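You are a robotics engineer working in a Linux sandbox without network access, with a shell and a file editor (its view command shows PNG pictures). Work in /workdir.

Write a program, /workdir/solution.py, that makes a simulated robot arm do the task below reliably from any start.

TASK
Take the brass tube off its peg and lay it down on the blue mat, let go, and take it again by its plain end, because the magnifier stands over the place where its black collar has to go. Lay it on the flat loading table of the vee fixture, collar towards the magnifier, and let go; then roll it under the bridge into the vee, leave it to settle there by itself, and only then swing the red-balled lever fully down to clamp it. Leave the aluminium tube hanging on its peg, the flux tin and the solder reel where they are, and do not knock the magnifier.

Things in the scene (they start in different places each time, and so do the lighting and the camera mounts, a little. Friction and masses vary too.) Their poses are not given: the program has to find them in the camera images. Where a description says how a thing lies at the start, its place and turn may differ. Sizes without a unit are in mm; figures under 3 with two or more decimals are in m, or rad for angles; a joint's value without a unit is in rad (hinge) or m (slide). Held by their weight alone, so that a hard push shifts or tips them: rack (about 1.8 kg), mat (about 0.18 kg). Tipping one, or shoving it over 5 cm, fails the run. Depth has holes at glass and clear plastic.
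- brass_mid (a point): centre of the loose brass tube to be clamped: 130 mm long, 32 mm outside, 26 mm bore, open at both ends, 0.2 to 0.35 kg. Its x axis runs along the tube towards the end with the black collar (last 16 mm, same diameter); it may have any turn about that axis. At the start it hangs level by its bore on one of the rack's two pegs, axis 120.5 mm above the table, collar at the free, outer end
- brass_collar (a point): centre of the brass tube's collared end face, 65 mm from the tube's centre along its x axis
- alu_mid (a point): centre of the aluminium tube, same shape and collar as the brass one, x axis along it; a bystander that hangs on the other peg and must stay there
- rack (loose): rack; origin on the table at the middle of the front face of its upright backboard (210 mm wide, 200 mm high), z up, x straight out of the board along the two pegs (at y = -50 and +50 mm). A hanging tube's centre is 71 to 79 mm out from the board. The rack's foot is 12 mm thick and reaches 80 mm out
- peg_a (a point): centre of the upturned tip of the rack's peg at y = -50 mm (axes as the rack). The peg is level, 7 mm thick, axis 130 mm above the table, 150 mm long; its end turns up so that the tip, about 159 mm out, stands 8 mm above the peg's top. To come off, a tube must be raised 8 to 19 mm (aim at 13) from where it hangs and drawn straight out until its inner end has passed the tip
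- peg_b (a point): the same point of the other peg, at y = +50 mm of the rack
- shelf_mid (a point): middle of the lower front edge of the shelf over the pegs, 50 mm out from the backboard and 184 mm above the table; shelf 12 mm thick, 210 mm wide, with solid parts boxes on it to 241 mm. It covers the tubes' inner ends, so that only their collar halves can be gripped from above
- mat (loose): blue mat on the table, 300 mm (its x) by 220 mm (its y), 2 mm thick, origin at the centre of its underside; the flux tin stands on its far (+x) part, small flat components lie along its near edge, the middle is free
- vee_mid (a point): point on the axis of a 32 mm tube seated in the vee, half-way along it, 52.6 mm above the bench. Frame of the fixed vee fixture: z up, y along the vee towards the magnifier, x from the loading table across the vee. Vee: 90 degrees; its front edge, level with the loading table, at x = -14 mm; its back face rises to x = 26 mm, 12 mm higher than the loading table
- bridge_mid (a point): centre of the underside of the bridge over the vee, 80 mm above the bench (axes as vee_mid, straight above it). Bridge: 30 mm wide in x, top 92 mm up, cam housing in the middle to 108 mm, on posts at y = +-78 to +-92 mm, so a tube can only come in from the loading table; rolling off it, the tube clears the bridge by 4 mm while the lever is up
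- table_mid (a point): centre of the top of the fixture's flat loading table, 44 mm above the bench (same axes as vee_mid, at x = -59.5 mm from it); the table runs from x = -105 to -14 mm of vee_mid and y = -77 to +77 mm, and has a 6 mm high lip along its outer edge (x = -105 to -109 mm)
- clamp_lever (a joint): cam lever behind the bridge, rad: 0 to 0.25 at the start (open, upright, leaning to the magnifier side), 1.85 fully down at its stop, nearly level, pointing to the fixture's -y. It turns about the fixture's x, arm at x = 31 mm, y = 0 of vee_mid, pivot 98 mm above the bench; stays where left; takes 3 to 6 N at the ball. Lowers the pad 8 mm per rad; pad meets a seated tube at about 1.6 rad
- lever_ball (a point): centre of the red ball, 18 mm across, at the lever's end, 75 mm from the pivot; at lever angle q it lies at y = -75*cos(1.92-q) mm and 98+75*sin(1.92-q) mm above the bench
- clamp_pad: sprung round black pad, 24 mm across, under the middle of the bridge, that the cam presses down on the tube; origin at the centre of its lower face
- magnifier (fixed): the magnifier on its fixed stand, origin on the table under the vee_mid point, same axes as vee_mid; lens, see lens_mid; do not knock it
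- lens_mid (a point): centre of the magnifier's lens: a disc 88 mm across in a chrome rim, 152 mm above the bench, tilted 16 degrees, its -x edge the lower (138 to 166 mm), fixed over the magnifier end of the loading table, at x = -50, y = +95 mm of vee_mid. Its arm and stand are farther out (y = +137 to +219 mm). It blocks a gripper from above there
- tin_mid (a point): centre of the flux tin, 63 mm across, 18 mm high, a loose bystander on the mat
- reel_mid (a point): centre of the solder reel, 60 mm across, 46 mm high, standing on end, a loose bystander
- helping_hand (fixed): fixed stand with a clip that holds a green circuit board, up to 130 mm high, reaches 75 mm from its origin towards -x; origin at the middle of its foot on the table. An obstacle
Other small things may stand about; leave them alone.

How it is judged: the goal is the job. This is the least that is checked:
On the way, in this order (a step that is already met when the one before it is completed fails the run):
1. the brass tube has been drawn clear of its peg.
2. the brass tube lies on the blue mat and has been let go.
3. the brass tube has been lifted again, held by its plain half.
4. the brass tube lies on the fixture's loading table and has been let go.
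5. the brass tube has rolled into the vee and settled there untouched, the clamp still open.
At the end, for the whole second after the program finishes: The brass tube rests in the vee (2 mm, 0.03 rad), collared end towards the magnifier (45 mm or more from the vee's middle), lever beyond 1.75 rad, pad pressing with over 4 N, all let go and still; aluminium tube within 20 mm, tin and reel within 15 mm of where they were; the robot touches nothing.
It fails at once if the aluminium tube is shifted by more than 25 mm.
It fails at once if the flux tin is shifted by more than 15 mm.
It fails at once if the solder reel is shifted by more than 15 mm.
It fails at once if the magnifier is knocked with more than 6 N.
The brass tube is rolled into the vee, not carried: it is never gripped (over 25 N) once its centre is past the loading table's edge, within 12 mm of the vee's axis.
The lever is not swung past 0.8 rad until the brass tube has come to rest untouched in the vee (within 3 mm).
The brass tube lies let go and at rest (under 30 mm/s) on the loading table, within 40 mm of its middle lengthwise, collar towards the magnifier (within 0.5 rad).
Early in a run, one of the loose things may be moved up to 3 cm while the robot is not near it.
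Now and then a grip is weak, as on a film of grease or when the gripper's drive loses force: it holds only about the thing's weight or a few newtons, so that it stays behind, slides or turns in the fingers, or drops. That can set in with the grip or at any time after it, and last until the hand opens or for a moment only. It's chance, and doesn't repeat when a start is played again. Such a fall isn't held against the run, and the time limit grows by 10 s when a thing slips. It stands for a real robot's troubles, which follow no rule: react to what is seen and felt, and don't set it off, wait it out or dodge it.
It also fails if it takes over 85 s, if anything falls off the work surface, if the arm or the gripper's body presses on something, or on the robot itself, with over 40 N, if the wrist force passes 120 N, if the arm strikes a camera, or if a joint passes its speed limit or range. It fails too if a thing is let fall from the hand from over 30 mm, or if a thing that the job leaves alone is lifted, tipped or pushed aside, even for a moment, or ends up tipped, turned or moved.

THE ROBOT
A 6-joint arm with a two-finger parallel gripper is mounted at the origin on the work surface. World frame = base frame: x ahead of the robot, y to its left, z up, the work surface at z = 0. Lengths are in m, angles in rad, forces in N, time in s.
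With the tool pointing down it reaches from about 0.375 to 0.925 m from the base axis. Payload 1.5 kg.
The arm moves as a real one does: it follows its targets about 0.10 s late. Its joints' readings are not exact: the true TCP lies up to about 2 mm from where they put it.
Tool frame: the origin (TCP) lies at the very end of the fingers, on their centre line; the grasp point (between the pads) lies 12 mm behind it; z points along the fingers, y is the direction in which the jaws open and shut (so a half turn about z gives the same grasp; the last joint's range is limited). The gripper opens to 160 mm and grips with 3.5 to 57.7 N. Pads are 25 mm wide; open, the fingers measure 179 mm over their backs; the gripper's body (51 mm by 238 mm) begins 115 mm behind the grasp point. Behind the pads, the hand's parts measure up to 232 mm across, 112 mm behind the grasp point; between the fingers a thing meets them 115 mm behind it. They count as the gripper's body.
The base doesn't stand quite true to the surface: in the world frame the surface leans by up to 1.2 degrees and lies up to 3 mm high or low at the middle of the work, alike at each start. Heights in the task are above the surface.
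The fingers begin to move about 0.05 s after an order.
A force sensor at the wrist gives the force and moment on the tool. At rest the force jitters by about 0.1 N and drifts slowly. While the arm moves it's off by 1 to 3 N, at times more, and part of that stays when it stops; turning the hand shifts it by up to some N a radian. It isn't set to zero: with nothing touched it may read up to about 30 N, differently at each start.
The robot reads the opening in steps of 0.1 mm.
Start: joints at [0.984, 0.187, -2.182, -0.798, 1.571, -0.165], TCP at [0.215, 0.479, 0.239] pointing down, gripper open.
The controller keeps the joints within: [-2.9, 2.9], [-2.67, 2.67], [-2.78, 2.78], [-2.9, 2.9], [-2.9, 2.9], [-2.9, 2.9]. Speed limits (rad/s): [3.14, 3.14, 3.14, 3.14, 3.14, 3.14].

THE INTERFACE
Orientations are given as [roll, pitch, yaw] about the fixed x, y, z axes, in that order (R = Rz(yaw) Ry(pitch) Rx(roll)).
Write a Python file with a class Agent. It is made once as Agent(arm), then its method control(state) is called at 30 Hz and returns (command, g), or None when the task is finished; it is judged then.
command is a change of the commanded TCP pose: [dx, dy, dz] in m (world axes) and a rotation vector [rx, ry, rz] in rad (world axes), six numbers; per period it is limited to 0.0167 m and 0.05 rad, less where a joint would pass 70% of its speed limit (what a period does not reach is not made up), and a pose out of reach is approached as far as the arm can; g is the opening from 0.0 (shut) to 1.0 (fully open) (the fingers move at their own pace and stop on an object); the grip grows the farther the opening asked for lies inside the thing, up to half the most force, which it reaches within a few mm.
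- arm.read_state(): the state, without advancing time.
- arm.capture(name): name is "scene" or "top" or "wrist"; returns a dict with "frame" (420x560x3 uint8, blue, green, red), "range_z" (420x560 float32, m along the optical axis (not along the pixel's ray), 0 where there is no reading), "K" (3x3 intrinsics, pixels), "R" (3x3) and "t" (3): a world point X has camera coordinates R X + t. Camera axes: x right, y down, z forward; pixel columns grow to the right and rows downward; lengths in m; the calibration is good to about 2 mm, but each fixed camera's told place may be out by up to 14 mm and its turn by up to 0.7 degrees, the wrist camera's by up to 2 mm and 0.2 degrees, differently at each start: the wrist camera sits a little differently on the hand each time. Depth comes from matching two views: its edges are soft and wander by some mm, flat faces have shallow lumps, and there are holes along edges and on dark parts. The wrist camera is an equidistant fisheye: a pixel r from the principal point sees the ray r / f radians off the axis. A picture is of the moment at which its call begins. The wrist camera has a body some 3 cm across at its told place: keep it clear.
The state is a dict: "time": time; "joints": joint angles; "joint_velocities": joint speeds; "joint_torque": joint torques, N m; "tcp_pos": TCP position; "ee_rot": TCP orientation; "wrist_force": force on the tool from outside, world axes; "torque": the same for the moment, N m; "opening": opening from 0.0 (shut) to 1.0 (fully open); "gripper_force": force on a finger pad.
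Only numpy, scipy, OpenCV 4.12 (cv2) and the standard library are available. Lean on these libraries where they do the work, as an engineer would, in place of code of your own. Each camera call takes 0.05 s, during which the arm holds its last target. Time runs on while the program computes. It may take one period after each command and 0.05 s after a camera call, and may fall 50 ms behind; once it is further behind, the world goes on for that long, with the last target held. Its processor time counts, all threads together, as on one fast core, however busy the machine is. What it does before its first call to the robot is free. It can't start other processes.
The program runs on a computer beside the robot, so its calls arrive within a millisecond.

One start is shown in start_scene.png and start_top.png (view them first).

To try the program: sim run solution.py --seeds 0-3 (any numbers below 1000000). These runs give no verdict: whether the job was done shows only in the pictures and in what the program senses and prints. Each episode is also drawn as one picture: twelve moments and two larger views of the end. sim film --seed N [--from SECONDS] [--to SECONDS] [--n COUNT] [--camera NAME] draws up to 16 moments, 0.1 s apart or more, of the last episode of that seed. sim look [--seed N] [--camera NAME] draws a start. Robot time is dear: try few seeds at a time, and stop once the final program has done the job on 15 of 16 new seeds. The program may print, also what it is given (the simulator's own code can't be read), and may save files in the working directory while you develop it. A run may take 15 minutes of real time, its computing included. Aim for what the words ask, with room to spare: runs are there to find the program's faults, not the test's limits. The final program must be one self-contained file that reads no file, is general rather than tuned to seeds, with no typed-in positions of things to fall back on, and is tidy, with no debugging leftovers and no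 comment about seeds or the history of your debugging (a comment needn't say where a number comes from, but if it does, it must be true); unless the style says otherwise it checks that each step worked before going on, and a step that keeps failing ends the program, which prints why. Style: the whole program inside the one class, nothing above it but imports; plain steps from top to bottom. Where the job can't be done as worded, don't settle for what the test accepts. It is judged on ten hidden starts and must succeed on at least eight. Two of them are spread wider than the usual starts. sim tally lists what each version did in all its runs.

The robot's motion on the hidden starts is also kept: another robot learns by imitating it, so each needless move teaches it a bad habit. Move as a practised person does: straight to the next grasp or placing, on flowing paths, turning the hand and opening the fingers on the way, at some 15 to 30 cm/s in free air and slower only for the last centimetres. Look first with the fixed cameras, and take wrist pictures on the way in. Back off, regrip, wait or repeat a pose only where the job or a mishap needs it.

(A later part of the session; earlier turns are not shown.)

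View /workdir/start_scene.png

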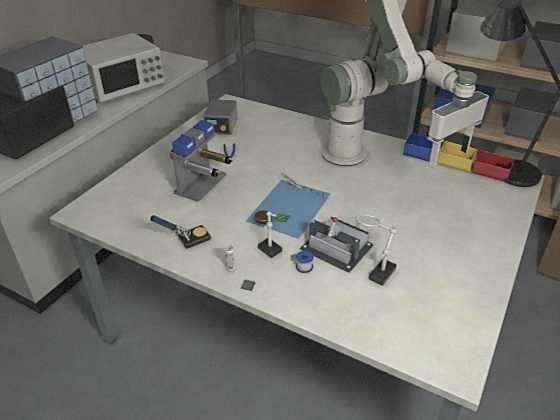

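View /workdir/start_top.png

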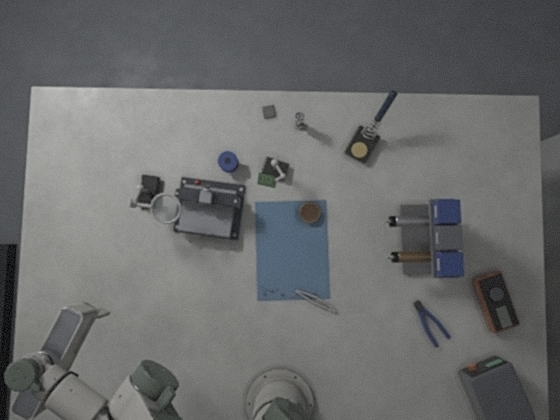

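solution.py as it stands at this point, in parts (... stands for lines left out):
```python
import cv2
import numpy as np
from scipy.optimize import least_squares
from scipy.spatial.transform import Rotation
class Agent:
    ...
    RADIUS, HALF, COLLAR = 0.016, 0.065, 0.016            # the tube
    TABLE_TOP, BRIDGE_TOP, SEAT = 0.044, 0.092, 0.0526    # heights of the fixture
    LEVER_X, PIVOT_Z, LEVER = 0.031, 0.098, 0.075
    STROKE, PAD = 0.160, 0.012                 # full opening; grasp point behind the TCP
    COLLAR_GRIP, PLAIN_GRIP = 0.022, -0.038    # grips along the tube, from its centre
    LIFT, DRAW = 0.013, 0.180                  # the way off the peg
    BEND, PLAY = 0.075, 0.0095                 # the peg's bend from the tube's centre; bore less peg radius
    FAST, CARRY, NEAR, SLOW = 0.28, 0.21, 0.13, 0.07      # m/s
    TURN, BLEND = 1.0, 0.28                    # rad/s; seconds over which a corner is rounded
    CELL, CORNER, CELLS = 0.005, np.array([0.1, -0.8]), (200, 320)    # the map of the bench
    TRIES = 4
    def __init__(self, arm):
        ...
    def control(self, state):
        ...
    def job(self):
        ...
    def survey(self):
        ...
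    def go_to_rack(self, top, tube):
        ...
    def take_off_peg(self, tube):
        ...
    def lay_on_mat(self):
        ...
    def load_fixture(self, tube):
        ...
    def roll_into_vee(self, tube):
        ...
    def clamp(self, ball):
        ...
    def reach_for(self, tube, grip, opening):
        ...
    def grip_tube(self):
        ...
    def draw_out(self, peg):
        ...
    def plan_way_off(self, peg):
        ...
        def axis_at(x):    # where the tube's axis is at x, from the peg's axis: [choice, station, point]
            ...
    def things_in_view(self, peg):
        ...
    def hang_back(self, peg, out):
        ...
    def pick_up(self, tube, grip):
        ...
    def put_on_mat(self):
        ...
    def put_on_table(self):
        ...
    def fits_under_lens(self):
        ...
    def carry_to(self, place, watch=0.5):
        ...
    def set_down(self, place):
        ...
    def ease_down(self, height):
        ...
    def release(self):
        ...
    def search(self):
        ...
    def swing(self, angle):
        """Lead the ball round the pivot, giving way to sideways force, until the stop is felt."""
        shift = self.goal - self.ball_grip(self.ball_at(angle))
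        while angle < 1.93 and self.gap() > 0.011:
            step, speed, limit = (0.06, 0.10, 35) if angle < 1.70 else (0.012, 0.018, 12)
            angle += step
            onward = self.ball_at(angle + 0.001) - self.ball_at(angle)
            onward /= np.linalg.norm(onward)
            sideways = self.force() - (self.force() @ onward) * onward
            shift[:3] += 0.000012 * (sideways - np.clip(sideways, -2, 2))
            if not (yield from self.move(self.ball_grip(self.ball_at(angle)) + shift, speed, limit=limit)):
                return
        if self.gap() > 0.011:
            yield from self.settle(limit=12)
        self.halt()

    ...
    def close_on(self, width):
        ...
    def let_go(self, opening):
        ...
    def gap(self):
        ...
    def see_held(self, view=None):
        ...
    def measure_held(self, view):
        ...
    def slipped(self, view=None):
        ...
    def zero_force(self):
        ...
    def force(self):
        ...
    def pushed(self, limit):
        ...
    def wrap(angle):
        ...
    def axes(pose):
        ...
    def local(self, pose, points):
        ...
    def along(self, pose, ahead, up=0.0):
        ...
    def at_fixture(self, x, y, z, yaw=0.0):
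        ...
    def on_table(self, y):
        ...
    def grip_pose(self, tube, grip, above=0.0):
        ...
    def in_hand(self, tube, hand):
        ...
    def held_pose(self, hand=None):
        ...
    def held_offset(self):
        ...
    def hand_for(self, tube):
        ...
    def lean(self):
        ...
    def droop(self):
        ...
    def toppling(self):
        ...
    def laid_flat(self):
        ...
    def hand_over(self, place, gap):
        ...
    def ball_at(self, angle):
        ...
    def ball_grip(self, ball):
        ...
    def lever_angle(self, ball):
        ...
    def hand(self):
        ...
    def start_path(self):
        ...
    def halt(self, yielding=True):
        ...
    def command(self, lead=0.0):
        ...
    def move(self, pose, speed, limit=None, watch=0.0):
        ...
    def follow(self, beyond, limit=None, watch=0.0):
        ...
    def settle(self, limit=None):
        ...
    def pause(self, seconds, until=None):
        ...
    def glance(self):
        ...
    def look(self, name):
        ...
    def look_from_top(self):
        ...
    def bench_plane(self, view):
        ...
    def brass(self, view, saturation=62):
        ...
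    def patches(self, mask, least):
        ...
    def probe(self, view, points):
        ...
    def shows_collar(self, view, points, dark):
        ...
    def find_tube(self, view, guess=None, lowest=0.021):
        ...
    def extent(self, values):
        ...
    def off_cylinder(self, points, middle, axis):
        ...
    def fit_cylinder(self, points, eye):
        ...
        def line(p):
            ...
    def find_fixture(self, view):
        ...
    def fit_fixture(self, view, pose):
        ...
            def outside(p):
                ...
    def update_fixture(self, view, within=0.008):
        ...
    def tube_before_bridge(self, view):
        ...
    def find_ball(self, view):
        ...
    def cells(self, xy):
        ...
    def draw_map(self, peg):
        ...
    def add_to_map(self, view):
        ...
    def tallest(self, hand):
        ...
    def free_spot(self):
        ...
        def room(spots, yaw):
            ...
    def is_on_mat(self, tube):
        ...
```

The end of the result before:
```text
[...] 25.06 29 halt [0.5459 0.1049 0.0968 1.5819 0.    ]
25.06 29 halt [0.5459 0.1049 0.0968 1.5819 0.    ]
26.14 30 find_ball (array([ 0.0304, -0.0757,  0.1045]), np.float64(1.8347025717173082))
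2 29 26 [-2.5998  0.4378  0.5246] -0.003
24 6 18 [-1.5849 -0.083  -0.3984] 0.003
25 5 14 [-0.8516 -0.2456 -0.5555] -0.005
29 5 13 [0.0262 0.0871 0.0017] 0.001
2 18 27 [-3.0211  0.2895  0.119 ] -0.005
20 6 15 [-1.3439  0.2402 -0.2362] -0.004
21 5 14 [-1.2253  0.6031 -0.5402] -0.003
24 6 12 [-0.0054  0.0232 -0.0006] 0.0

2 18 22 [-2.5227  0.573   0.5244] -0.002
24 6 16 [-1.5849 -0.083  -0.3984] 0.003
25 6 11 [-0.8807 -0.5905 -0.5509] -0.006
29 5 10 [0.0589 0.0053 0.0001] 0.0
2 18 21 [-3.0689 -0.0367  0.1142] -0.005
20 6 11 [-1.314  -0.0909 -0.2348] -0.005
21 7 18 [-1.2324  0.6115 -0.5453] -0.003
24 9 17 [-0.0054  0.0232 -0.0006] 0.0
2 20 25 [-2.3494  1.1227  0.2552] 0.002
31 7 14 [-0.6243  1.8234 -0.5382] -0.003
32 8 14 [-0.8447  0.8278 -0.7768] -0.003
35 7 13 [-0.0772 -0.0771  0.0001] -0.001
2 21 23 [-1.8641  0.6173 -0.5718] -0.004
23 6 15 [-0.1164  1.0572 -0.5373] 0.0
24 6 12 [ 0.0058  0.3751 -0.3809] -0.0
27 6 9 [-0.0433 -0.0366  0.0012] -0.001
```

```bash
cd /workdir; sed -i 's/0.000012 \* (sideways/0.000007 * (sideways/' solution.py; sed -n '468,1010p' solution.py
```

```bash
cd /workdir; sim run solution.py --seeds 100-107 | grep -v printed
```

```text
    # ------------------------------------------------------------------ the grip

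    def close_on(self, width):
        self.opening = width - 0.012
        yield from self.pause(0.6, lambda: self.state["gripper_force"] > 22)
        yield from self.pause(0.03)
        return abs(self.gap() - width) < 0.004 and self.state["gripper_force"] > 15

    def let_go(self, opening):
        self.opening, self.held = opening, None
        yield from self.pause(0.5, lambda: self.gap() > opening - 0.008)

    def gap(self):
        return self.state["opening"] * self.STROKE

    def see_held(self, view=None):
        """Measure how the tube sits in the fingers, and take that as how it should stay."""
        self.view = view or self.look("wrist")
        self.measure_held(self.view)
        self.held_before = self.held

    def measure_held(self, view):
        self.measured_at = self.state["time"]
        if self.gap() < 0.024:
            self.held = None
        elif self.held is not None:
            before = self.held_pose(view["hand"])
            tube = self.find_tube(view, before)
            if tube is not None:
                self.held = self.in_hand(tube, view["hand"])
                return
            seen = self.probe(view, before[:3] + np.linspace(0.045, 0.060, 9)[:, None] * self.axes(before)[:, 0])
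            if seen is not None and np.median(seen[0]) > 0:    # swung down: the camera sees it end on
                offset = self.held_offset()
                self.held = np.array([0, 0, self.PAD - abs(offset), 0, -np.copysign(np.pi / 2, offset)])

    def slipped(self, view=None):
        """Whether the tube has slid or turned in the fingers, or left them."""
        self.measure_held(view or self.look("wrist"))
        if self.held is None:
            return True
        change = self.held - self.held_before
        return np.linalg.norm(change[:3]) > 0.005 or abs(change[4]) > 0.05

    def zero_force(self):
        self.force_zero = np.mean(self.forces, 0)

    def force(self):
        return (np.mean(self.forces[-2:], 0) - self.force_zero) @ self.level

    def pushed(self, limit):
        """Whether the wrist force opposes the last move by `limit`, or is well over it in any direction."""
        return -self.force() @ self.heading > limit or np.linalg.norm(self.force()) > limit + 10

    # ------------------------------------------------------------------ poses

    @staticmethod
    def wrap(angle):
        return (angle + np.pi) % (2 * np.pi) - np.pi

    @staticmethod
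    def axes(pose):
        return Rotation.from_euler("yz", [-pose[4], pose[3]]).as_matrix()

    def local(self, pose, points):
        return (points - pose[:3]) @ self.axes(pose)

    def along(self, pose, ahead, up=0.0):
        """The pose moved along its heading and upwards."""
        return pose + [ahead * np.cos(pose[3]), ahead * np.sin(pose[3]), up, 0, 0]

    def at_fixture(self, x, y, z, yaw=0.0):
        return np.r_[self.fixture[:3] + self.axes(self.fixture) @ [x, y, z], self.fixture[3] + yaw, 0]

    def on_table(self, y):
        """The pose of a tube lying on the loading table, collar towards the magnifier."""
        return self.at_fixture(-0.057, y, self.TABLE_TOP + self.RADIUS, np.pi / 2)

    def grip_pose(self, tube, grip, above=0.0):
        point = tube[:3] + grip * self.axes(tube)[:, 0]
        heading = tube[3] if abs(tube[4]) < 1.0 else self.goal[3]
        bearing = np.arctan2(point[1], point[0]) - 0.2    # about the first joint's angle
        yaw = bearing + np.clip(self.wrap(heading - bearing), -2.8, 2.8)    # the last joint's range
        return np.array([point[0], point[1], point[2] - self.PAD + 0.001 + above, yaw, 0])

    def in_hand(self, tube, hand):
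        x, y, z = self.axes(tube)[:, 0] @ self.axes(hand)
        return np.r_[self.local(hand, tube[:3]), np.clip(y, -0.05, 0.05), np.arctan2(z, x)]

    def held_pose(self, hand=None):
        hand = self.hand() if hand is None else hand
        return np.r_[hand[:3] + self.axes(hand) @ self.held[:3], hand[3:] + self.held[3:]]

    def held_offset(self):
        """How far the tube's centre lies along its axis from the grasp point."""
        return (self.held[:3] - [0, 0, self.PAD]) @ self.axes(self.held)[:, 0]

    def hand_for(self, tube):
        """The hand pose that gives the held tube this pose."""
        hand = tube - [0, 0, 0, *self.held[3:]]
        hand[:3] -= self.axes(hand) @ self.held[:3]
        return hand

    def lean(self):
        """The turn that lays the held tube flat, and which way (ahead +1, back -1) its upper end goes."""
        tilt, way = abs(self.held[4]), np.sign(self.held[4])
        return (tilt, way) if tilt < 1.9 else (np.pi - tilt, -way)

    def droop(self):
        """How much farther below its centre the held tube reaches than a level one."""
        tilt, _ = self.lean()
        return self.HALF * np.sin(tilt) + self.RADIUS * (abs(np.cos(tilt)) - 1)

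    def toppling(self):
        """How far ahead the held tube's centre moves when it is laid flat about its lower end."""
        tilt, way = self.lean()
        return way * (self.HALF * (1 - np.cos(tilt)) + self.RADIUS * np.sin(tilt))

    def laid_flat(self):
        return self.along(self.held_pose(), self.toppling())

    def hand_over(self, place, gap):
        """The upright hand's pose with the tube's lowest end `gap` above where it is to lie."""
        tube = self.along(place, -self.toppling(), gap + self.droop())
        return self.hand_for(np.r_[tube[:4], self.held[4]])

    def ball_at(self, angle):
        swing = 1.92 - angle
        return self.at_fixture(self.LEVER_X, -self.LEVER * np.cos(swing),
                               self.PIVOT_Z + self.LEVER * np.sin(swing))[:3]

    def ball_grip(self, ball):
        return np.array([ball[0], ball[1], ball[2] - 0.006, self.fixture[3] + np.pi / 2, 0])

    def lever_angle(self, ball):
        _, y, z = self.local(self.fixture, ball)
        return 1.92 - np.arctan2(z - self.PIVOT_Z, -y)

    # ------------------------------------------------------------------ motion

    def hand(self):
        x = Rotation.from_euler("xyz", self.state["ee_rot"]).as_matrix()[:, 0] @ self.level
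        about = self.state["joints"][0] - self.state["joints"][5]
        yaw = about + self.wrap(np.arctan2(x[1], x[0]) - about)
        return np.r_[(self.state["tcp_pos"] - self.origin) @ self.level, yaw, np.arcsin(x[2])]

    def start_path(self):
        self.state = self.arm.read_state()
        self.aim = self.hand()
        self.sent = self.aim[:3]
        self.sent_turn = Rotation.from_euler("xyz", [np.pi, 0, self.state["ee_rot"][2]])
        self.halt()

    def halt(self, yielding=True):
        """Drop the rest of the path; stay where the hand is if yielding, else where it was sent."""
        self.goal = np.r_[self.hand()[:3], self.aim[3:]] if yielding else self.aim
        self.path = [(self.state["time"], self.goal)]

    def command(self, lead=0.0):
        """Follow the path's running mean, which rounds its corners and eases starts and stops."""
        late = max(self.state["time"] - self.commanded_at - 0.04, 0)    # time lost computing is not made up
        self.path = [(time + late, knot) for time, knot in self.path]
        self.commanded_at = self.state["time"]
        times, knots = zip(*self.path)
        window = self.state["time"] + 1 / 30 + lead - np.linspace(0, self.BLEND, 15)
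        poses = np.column_stack([np.interp(window, times, values) for values in np.array(knots).T])
        nearest = np.interp(poses[:, 2], [0.13, 0.22], [0.38, 0.30])    # the arm's inner reach
        poses[:, :2] *= np.maximum(nearest / np.hypot(poses[:, 0], poses[:, 1]), 1)[:, None]
        self.aim = poses.mean(0)
        turn = Rotation.from_matrix(self.level @ self.axes(self.aim) @ np.diag([1, -1, -1]))
        step, spin = self.aim[:3] - self.sent, (turn * self.sent_turn.inv()).as_rotvec()
        share = 1 / max(1, np.linalg.norm(step) / 0.0155, np.linalg.norm(spin) / 0.042)
        self.sent = self.sent + share * step
        self.sent_turn = Rotation.from_rotvec(share * spin) * self.sent_turn
        return np.r_[self.level @ step, spin] * share, self.opening / self.STROKE

    def move(self, pose, speed, limit=None, watch=0.0):
        """Extend the path to a pose; returns in time for the next move to flow on from it."""
        pose = np.array(pose, float)
        change = pose - self.goal
        start = max(self.path[-1][0], self.state["time"])
        end = start + max(np.linalg.norm(change[:3]) / speed, np.abs(change[3:]).max() / self.TURN, 0.001)
        self.path = self.path[-40:] + [(start, self.goal), (end, pose)]
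        self.goal, self.heading = pose, change[:3] / max(np.linalg.norm(change[:3]), 0.0002)
        return (yield from self.follow(-0.12, limit, watch))

    def follow(self, beyond, limit=None, watch=0.0):
        """Run until `beyond` seconds after the path's end. Halts and returns False if the wrist
        force passes `limit`, or if the tube is seen to slip in pictures taken every `watch` seconds."""
        while self.state["time"] < self.path[-1][0] + beyond:
            if limit is not None and self.pushed(limit):
                self.halt()
                return False
            weak = self.state["gripper_force"] < 15 or self.gap() < 0.028
            if watch and self.state["time"] > self.measured_at + (0.1 if weak else watch):
                if self.slipped((yield from self.glance())):
                    self.halt(yielding=False)
                    return False
            yield self.command()
        return True

    def settle(self, limit=None):
        """Let the arm reach the end of its path."""
        return (yield from self.follow(self.BLEND + 0.10, limit))

    def pause(self, seconds, until=None):
        end = self.state["time"] + seconds
        while self.state["time"] < end and not (until and until()):
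            yield self.command()

    # ------------------------------------------------------------------ pictures

    def glance(self):
        """A wrist picture on the move: the target is sent ahead, as it is held during the picture."""
        yield self.command(lead=0.025)
        return self.look("wrist")

    def look(self, name):
        """A picture as colours and bench-frame points, without the smeared depth at edges."""
        self.state = self.arm.read_state()
        hand = self.hand()
        shot = self.arm.capture(name)
        self.state = self.arm.read_state()
        self.commanded_at += 0.05
        depth, K = shot["range_z"], shot["K"]
        if name not in self.rays:
            v, u = np.indices(depth.shape)
            x, y = (u - K[0, 2]) / K[0, 0], (v - K[1, 2]) / K[1, 1]
            r = np.hypot(x, y) + 1e-9
            scale = np.tan(r) / r if name == "wrist" else 1
            self.rays[name] = np.dstack([x * scale, y * scale, np.ones_like(x)]).astype(np.float32)
        turn = self.level.T @ shot["R"].T
        eye = (-shot["R"].T @ shot["t"] - self.origin) @ self.level
        rays = cv2.transform(self.rays[name], turn)
        box = np.ones((3, 3), np.uint8)
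        jump = cv2.dilate(depth, box) - cv2.erode(np.where(depth > 0, depth, np.float32(9)), box)
        return {"name": name, "K": K, "turn": turn, "eye": eye, "hand": hand, "rays": rays, "depth": depth,
                "points": rays * depth[..., None] + eye.astype(np.float32),
                "good": (depth > 0) & (jump < 0.03 * depth),
                "hsv": cv2.cvtColor(cv2.blur(shot["frame"], (3, 3)), cv2.COLOR_BGR2HSV)}

    def look_from_top(self):
        """A top picture, with the camera's tilt and height corrected against the bench."""
        view = self.look("top")
        tilt, foot = self.bench_plane(view)
        eye = np.r_[view["eye"][:2], (view["eye"] - foot) @ tilt[:, 2]]
        view["points"] = cv2.transform(view["points"], np.c_[tilt.T, eye - view["eye"] @ tilt])
        view["turn"], view["eye"] = tilt.T @ view["turn"], eye
        return view

    def bench_plane(self, view):
        """The rotation onto the bench surface in a picture, and a point of the surface."""
        points = view["points"][::5, ::5][view["good"][::5, ::5]].astype(float)
        terms = np.c_[points[:, :2], np.ones(len(points))]
        error = points[:, 2]
        for limit in (0.04, 0.012, 0.005, 0.003):
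            keep = np.abs(error) < limit
            a, b, c = np.linalg.lstsq(terms[keep], points[keep, 2], rcond=None)[0]
            error = points[:, 2] - terms @ [a, b, c]
        return Rotation.from_rotvec([b, -a, 0]).as_matrix(), np.array([0, 0, c])

    def brass(self, view, saturation=62):
        return cv2.inRange(view["hsv"], (10, saturation, 24), (28, 255, 255)) > 0

    def patches(self, mask, least):
        """The masks of the connected patches with at least so many pixels, largest first."""
        joined = cv2.dilate(mask.astype(np.uint8), np.ones((3, 3), np.uint8))
        count, labels, stats, _ = cv2.connectedComponentsWithStats(joined)
        order = 1 + np.argsort(-stats[1:, cv2.CC_STAT_AREA])
        found = [mask & (labels == k) for k in order[:6] if stats[k, cv2.CC_STAT_AREA] >= least]
        return [patch for patch in found if patch.sum() >= least]

    def probe(self, view, points):
        """How far behind these points the seen surface lies, and how bright it is; None if out of view."""
        rays = (points - view["eye"]) @ view["turn"]
        flat = rays[:, :2] / rays[:, 2:]
        if view["name"] == "wrist":
            r = np.linalg.norm(flat, axis=1, keepdims=True) + 1e-9
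            flat *= np.arctan(r) / r
        u, v = np.rint(flat * np.diag(view["K"])[:2] + view["K"][:2, 2]).astype(int).T
        rows, columns = view["depth"].shape
        if min(u.min(), v.min()) < 0 or u.max() >= columns or v.max() >= rows:
            return None
        depth = view["depth"][v, u]
        return np.where(depth > 0, depth - rays[:, 2], 0), np.median(view["hsv"][v, u, 2])

    def shows_collar(self, view, points, dark):
        """Whether a dark surface is seen at these points; None if they are hidden."""
        seen = self.probe(view, points)
        if seen is None or np.mean(seen[0] < -0.015) > 0.2:
            return None
        return seen[1] < dark and np.median(seen[0]) < 0.014

    def find_tube(self, view, guess=None, lowest=0.021):
        """The brass tube's pose, from a cylinder fitted to the brass-coloured points."""
        z = view["points"][..., 2]
        mask = self.brass(view, 48 if view["name"] == "top" else 62) & view["good"] & (z > lowest) & (z < 0.35)
        colour = view["hsv"][mask].astype(float)
        strength = colour[:, 1] * colour[:, 2]
        brass = view["points"][mask].astype(float)
        for patch in self.patches(mask, 60 if view["name"] == "top" else 300):
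            points = view["points"][patch].astype(float)
            centre = points.mean(0)
            if np.hypot(*centre[:2]) > 1.0 or centre[0] < 0.15 \
                    or guess is not None and np.linalg.norm(centre - guess[:3]) > 0.11:
                continue
            middle, axis = self.fit_cylinder(points[::len(points) // 500 + 1], view["eye"])
            if np.mean(np.abs(self.off_cylinder(points, middle, axis)) < 0.004) < 0.6:
                continue
            if guess is not None and axis @ self.axes(guess)[:, 0] < 0:
                axis = -axis
            facing = view["eye"] - middle
            facing -= (facing @ axis) * axis
            facing /= np.linalg.norm(facing)
            # Colours bleed at edges, so only strong colour on the side facing the camera marks the ends.
            strong = brass[strength > 0.45 * np.percentile(strength[patch[mask]], 75)]
            strong = strong[(np.abs(self.off_cylinder(strong, middle, axis)) < 0.004)
                            & (np.abs((strong - middle) @ np.cross(axis, facing)) < 0.012)]
            ends = self.extent((strong - middle) @ axis)
            if not 0.055 < ends[1] - ends[0] < 0.135:
                continue
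            front = middle + self.RADIUS * facing
            steps = np.linspace(0.002, 0.012, 11)[:, None]
            dark = 0.7 * np.percentile(view["hsv"][patch, 2], 85)
            collar = [self.shows_collar(view, front + (ends[0] - steps) * axis, dark),
                      self.shows_collar(view, front + (ends[1] + steps) * axis, dark)]
            if collar[0] and not collar[1]:
                axis, ends, collar = -axis, -ends[::-1], collar[::-1]
            if collar[1]:
                middle = middle + (ends[1] - self.HALF + self.COLLAR) * axis
            elif guess is not None and collar[0] is not None:
                middle = middle + (ends[0] + self.HALF) * axis
            else:
                continue
            return np.r_[middle, np.arctan2(axis[1], axis[0]), np.arcsin(axis[2])]
        return None

    def extent(self, values):
        """The ends of the stretch that these values fill densely."""
        counts, edges = np.histogram(values, np.arange(-0.10, 0.101, 0.004))
        if not counts.any():
            return np.zeros(2)
        dense = np.flatnonzero(counts >= 0.4 * np.median(counts[counts > 0]))
        inside = (values > edges[dense[0]] - 0.004) & (values < edges[dense[-1] + 1] + 0.004)
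        return np.percentile(values[inside], [0.3, 99.7])

    def off_cylinder(self, points, middle, axis):
        return np.linalg.norm(np.cross(points - middle, axis), axis=1) - self.RADIUS

    def fit_cylinder(self, points, eye):
        """A point and the direction of the tube's axis behind these surface points."""
        frame = np.linalg.eigh(np.cov(points.T))[1].T[::-1]
        sight = points.mean(0) - eye
        sight -= (sight @ frame[0]) * frame[0]
        centre = points.mean(0) + 0.012 * sight / np.linalg.norm(sight)

        def line(p):
            axis = frame[0] + p[2:] @ frame[1:]
            return centre + p[:2] @ frame[1:], axis / np.linalg.norm(axis)

        return line(least_squares(lambda p: self.off_cylinder(points, *line(p)), np.zeros(4), loss="soft_l1",
                                  f_scale=0.001, x_scale=[0.01, 0.01, 0.2, 0.2], max_nfev=12, ftol=1e-4).x)

    def find_fixture(self, view):
        """Look for a bar of the bridge's size and height with the loading table beside it."""
        points, z = view["points"], view["points"][..., 2]
        inside = view["good"] & (points[..., 0] > 0.25) & (np.hypot(points[..., 0], points[..., 1]) < 1.0)
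        table = points[inside & (np.abs(z - self.TABLE_TOP) < 0.007)]
        best, most = None, 300
        for patch in self.patches(inside & (z > 0.082) & (z < 0.115), 150):
            bar = points[patch, :2]
            length = np.linalg.eigh(np.cov(bar.T))[1][:, 1]
            span = np.ptp(bar @ length)
            if not 0.13 < span < 0.22:
                continue
            for side in (-np.pi / 2, np.pi / 2):
                pose = np.array([*bar.mean(0), 0, self.wrap(np.arctan2(length[1], length[0]) + side), 0])
                x, y, _ = self.local(pose, table).T
                count = np.sum((np.abs(x + 0.06) < 0.045) & (np.abs(y) < 0.077))
                if count > most:
                    best, most = pose, count
        return None if best is None else self.fit_fixture(view, best)

    def fit_fixture(self, view, pose):
        """Fit the outlines of the loading table and the bridge round the points at their heights."""
        step = 2 if view["eye"][2] < 0.40 else 1
        points = view["points"][::step, ::step][view["good"][::step, ::step]]
        points = points[(np.abs(points[:, 0] - pose[0]) < 0.17) & (np.abs(points[:, 1] - pose[1]) < 0.17)]
        for reach in (0.028, 0.004):
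            x, y, z = self.local(pose, points).T
            flat = (np.abs(x + 0.065) < 0.025) & (np.abs(y) < 0.05) & (np.abs(z - self.TABLE_TOP) < 0.008)
            if flat.sum() < 100:
                return None
            rise = np.median(z[flat]) - self.TABLE_TOP
            table = (np.abs(z - rise - self.TABLE_TOP - 0.002) < 0.007) & (x > -0.109 - reach) \
                & (x < -0.018 - reach) & (np.abs(y) < 0.077 + reach)
            bridge = (np.abs(z - rise - self.BRIDGE_TOP) < 0.005) & (np.abs(x) < 0.015 + reach) \
                & (np.abs(y) < 0.092 + reach) & (np.abs(y) > 0.022 + reach)
            if bridge.sum() < 50:
                return None
            inner = (x > -0.103 + reach) & (np.abs(y) < 0.071 - reach)
            used = np.flatnonzero(table & ~inner | bridge)
            squares = np.floor(x[used] / 0.002) * 1000 + np.floor(y[used] / 0.002)
            used = used[np.unique(squares, return_index=True)[1]]    # walls weigh no more than tops
            used = used[::len(used) // 1200 + 1]
            middle = np.where(table[used, None], [-0.050, 0], [0, 0])
            half = np.where(table[used, None], [0.059, 0.077], [0.015, 0.092]) - 0.0025
            seen = np.c_[x[used], y[used]]

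            def outside(p):
                moved = (seen - p[:2]) @ [[np.cos(p[2]), -np.sin(p[2])], [np.sin(p[2]), np.cos(p[2])]]
                return np.r_[np.maximum(np.abs(moved - middle) - half, 0).ravel(), p * [0.3, 0.3, 0.02]]

            p = least_squares(outside, np.zeros(3), loss="soft_l1", f_scale=0.002,
                              x_scale=[0.01, 0.01, 0.1], max_nfev=15, ftol=1e-4, gtol=None).x
            pose = pose + np.r_[self.axes(pose) @ [p[0], p[1], rise], p[2], 0]
        first, last = np.percentile(self.local(pose, points[table])[:, 1], [0.3, 99.7])
        if last - first < 0.145:    # the table's far end is out of view: go by the near one
            pose[:3] += (first + 0.076) * self.axes(pose)[:, 1]
        return pose

    def update_fixture(self, view, within=0.008):
        pose = self.fit_fixture(view, self.fixture)
        if pose is not None and np.linalg.norm((pose - self.fixture)[:2]) < within:
            self.fixture = pose

    def tube_before_bridge(self, view):
        """The x of the tube's axis in the fixture, from the strip of it that shows before the bridge."""
        low = (view["depth"] == 0) | (np.abs(view["points"][..., 2] - 0.060) < 0.025)
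        rays = view["rays"][self.brass(view, 50) & low] @ self.axes(self.fixture)
        eye = self.local(self.fixture, view["eye"])
        x, y, _ = (eye + rays * ((self.SEAT + 0.003 - eye[2]) / rays[:, 2:])).T
        near = (x > -0.115) & (x < 0.0) & (np.abs(y) < 0.08)
        if near.sum() < 20:
            raise RuntimeError("the tube is not to be seen at the vee")
        return np.percentile(x[near], 10) + self.RADIUS

    def find_ball(self, view):
        hue, saturation, value = cv2.split(view["hsv"])
        red = ((hue < 8) | (hue > 172)) & (saturation > 100) & (value > 40) & view["good"]
        for patch in self.patches(red, 40):
            points = view["points"][patch].astype(float)
            sight = points.mean(0) - view["eye"]
            ball = np.median(points, 0) + 0.007 * sight / np.linalg.norm(sight)
            if np.linalg.norm(ball - self.ball_at(self.lever_angle(ball))) < 0.015:
                return ball
        raise RuntimeError("the lever's ball is not to be seen")

    # ------------------------------------------------------------------ the map of the bench

    def cells(self, xy):
        index = np.floor((xy - self.CORNER) / self.CELL).astype(int)
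        return tuple(np.clip(index[..., k], 0, self.CELLS[k] - 1) for k in (0, 1))

    def draw_map(self, peg):
        """Fill the map, a picture per period, with the top picture's rack put where the wrist camera saw it."""
        (top, tube_from_top, views), self.unmapped = self.unmapped, None
        x, y, z = cv2.split(cv2.transform(top["points"] - tube_from_top[:3].astype(np.float32),
                                          self.axes(tube_from_top).T))
        rack = (np.abs(x + 0.04) < 0.15) & (np.abs(y) < 0.17) & (z > -0.07)
        top["points"][rack] += (peg - tube_from_top)[:3] - self.top_shift
        top["points"] += self.top_shift.astype(np.float32)
        for view in [top, *views]:
            yield self.command()
            self.add_to_map(view)

    def add_to_map(self, view):
        """Note heights and bare blue mat; the hand and the tube in it are left out."""
        depth, step, good = view["depth"], 1, view["good"]
        if view["name"] == "wrist":
            nearest = cv2.erode(np.where(depth > 0, depth, np.float32(9)), np.ones((9, 9), np.uint8))
            step, good = 2, good & (nearest > depth - 0.06)    # near things tint what is beside them
        points = view["points"][::step, ::step].copy()
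        if view["name"] == "wrist":    # the flux in the tin gives no depth
            flux = cv2.erode(((depth == 0) & self.brass(view)).astype(np.uint8), np.ones((5, 5), np.uint8)) > 0
            rays = view["rays"][::step, ::step][flux[::step, ::step]]
            points[flux[::step, ::step]] = view["eye"] + rays * ((0.018 - view["eye"][2]) / rays[:, 2:])
            good = good | flux
        good = good[::step, ::step]
        points = points[good]
        blue = cv2.inRange(view["hsv"], (95, 45, 40), (114, 140, 255))[::step, ::step][good] > 0
        x, y, z = self.local(view["hand"], points).T
        own = (np.abs(x) < 0.14) & (np.abs(y) < 0.13) & (z > 0.09) \
            | (np.abs(x) < 0.13) & (np.abs(y) < 0.09) & (z > -0.12) & (points[:, 2] > 0.021)
        keep = ~own & (points[:, 2] < 0.26) & (np.hypot(points[:, 0], points[:, 1]) > 0.25)
        z, blue = points[keep, 2].astype(np.float32), blue[keep]
        cells = np.ravel_multi_index(self.cells(points[keep, :2]), self.CELLS)
        np.maximum.at(self.heights.reshape(-1), cells, z)
        blue &= z < 0.012
        count = np.bincount(cells[z < 0.025], minlength=self.blue.size).reshape(self.CELLS)
        blue_count = np.bincount(cells[blue], minlength=self.blue.size).reshape(self.CELLS)
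        self.blue[count > 0] = (blue_count > 0.6 * count)[count > 0]
        if view["name"] == "wrist" and blue.sum() > 1000:
            self.mat_top = float(np.median(z[blue]))

    def tallest(self, hand):
        """The greatest height under the fingers and the tube in them, if there is one."""
        middle, half = 0.0, 0.03
        if self.held is not None:
            middle, half = self.held[0], max(self.HALF * abs(np.cos(self.held[4])) + 0.012, 0.035)
        grid = np.mgrid[middle - half:middle + half:0.004, -0.032:0.033:0.004].reshape(2, -1).T
        return self.heights[self.cells(hand[:2] + grid @ self.axes(hand)[:2, :2].T)].max()

    def free_spot(self):
        """The pose for the held tube on the mat with the most room for it and for the hand."""
        here = self.laid_flat()
        to_edge = cv2.distanceTransform(cv2.medianBlur(self.blue, 3), cv2.DIST_L2, 5) * self.CELL
        to_tall = cv2.distanceTransform((self.heights < 0.10).astype(np.uint8), cv2.DIST_L2, 5) * self.CELL

        def room(spots, yaw):
            turn = self.axes([0, 0, 0, yaw, 0])[:2, :2]
            tube = np.c_[np.linspace(-self.HALF, self.HALF, 7), np.zeros(7)] @ turn.T
            body = np.mgrid[-0.065:0.066:0.026, -0.12:0.121:0.03].reshape(2, -1).T @ turn.T
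            return (to_edge[self.cells(spots[:, None] + tube)].min(1),
                    to_tall[self.cells(spots[:, None] + body)].min(1))

        if abs(self.held[4]) > 0.05 and min(room(here[None, :2], here[3]))[0] > 0.012:
            return np.array([*here[:2], self.mat_top + self.RADIUS, here[3], 0])
        yaw = self.fixture[3] + np.pi / 2
        if abs(here[3] - yaw) < 0.7:
            yaw = (yaw + here[3]) / 2
        spots = (np.argwhere(to_edge > 0.03) + 0.5) * self.CELL + self.CORNER
        spots = spots[np.linalg.norm(spots, axis=1) > 0.41]
        if not len(spots):
            raise RuntimeError("there is no free place on the mat")
        for_tube, for_hand = room(spots, yaw)
        merit = np.minimum(for_tube, 0.04) + 2 * np.minimum(for_hand, 0.025) \
            + 0.3 * np.minimum(to_edge[self.cells(spots)], 0.07) - 0.05 * np.linalg.norm(spots - here[:2], axis=1)
        return np.array([*spots[np.argmax(merit)], self.mat_top + self.RADIUS, yaw, 0])

    def is_on_mat(self, tube):
        patches = self.patches(cv2.medianBlur(self.blue, 5) > 0, 100)
        if not patches:
            raise RuntimeError("the blue mat is not to be seen")
        cells = np.argwhere(patches[0])
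        outline = cv2.convexHull(((cells + 0.5) * self.CELL + self.CORNER).astype(np.float32))
        ends = (self.along(tube, reach)[:2].tolist() for reach in (-0.055, 0.055))
        return abs(tube[2] - self.mat_top - self.RADIUS) < 0.006 \
            and all(cv2.pointPolygonTest(outline, end, False) > 0 for end in ends)
```

```text
seed 100: ran (22.27 s, 0.08 s of it while the program computed)
  peaks (forces smoothed over 0.04 s; joint_speed as a share of its limit): {'wrist_N': 20.68, 'joint_speed': 0.35}
    Done: the brass tube is clamped in the vee.
seed 101: ran (23.53 s)
  peaks (forces smoothed over 0.04 s; joint_speed as a share of its limit): {'wrist_N': 25.95, 'joint_speed': 0.35}
    Done: the brass tube is clamped in the vee.
seed 102: ran (23.47 s, 0.09 s of it while the program computed)
  peaks (forces smoothed over 0.04 s; joint_speed as a share of its limit): {'wrist_N': 29.75, 'joint_speed': 0.37}
    Done: the brass tube is clamped in the vee.
seed 103: ran (23.45 s)
  peaks (forces smoothed over 0.04 s; joint_speed as a share of its limit): {'wrist_N': 29.34, 'joint_speed': 0.42}
    Done: the brass tube is clamped in the vee.
seed 104: ran (22.43 s)
  peaks (forces smoothed over 0.04 s; joint_speed as a share of its limit): {'wrist_N': 29.63, 'joint_speed': 0.39}
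    Done: the brass tube is clamped in the vee.
seed 105: ran (22.05 s)
  peaks (forces smoothed over 0.04 s; joint_speed as a share of its limit): {'wrist_N': 28.98, 'joint_speed': 0.37}
    Done: the brass tube is clamped in the vee.
seed 106: ran (22.42 s)
  peaks (forces smoothed over 0.04 s; joint_speed as a share of its limit): {'wrist_N': 23.05, 'joint_speed': 0.37}
    Done: the brass tube is clamped in the vee.
seed 107: ran (22.25 s)
  peaks (forces smoothed over 0.04 s; joint_speed as a share of its limit): {'wrist_N': 24.47, 'joint_speed': 0.36}
    Done: the brass tube is clamped in the vee.
seed 100 drawn, picture: /workdir/pics/film_59_100.png
seed 101 drawn, picture: /workdir/pics/film_59_101.png
seed 102 drawn, picture: /workdir/pics/film_59_102.png
seed 103 drawn, picture: /workdir/pics/film_59_103.png
seed 104 drawn, picture: /workdir/pics/film_59_104.png
seed 105 drawn, picture: /workdir/pics/film_59_105.png
seed 106 drawn, picture: /workdir/pics/film_59_106.png
seed 107 drawn, picture: /workdir/pics/film_59_107.png
8 run
```

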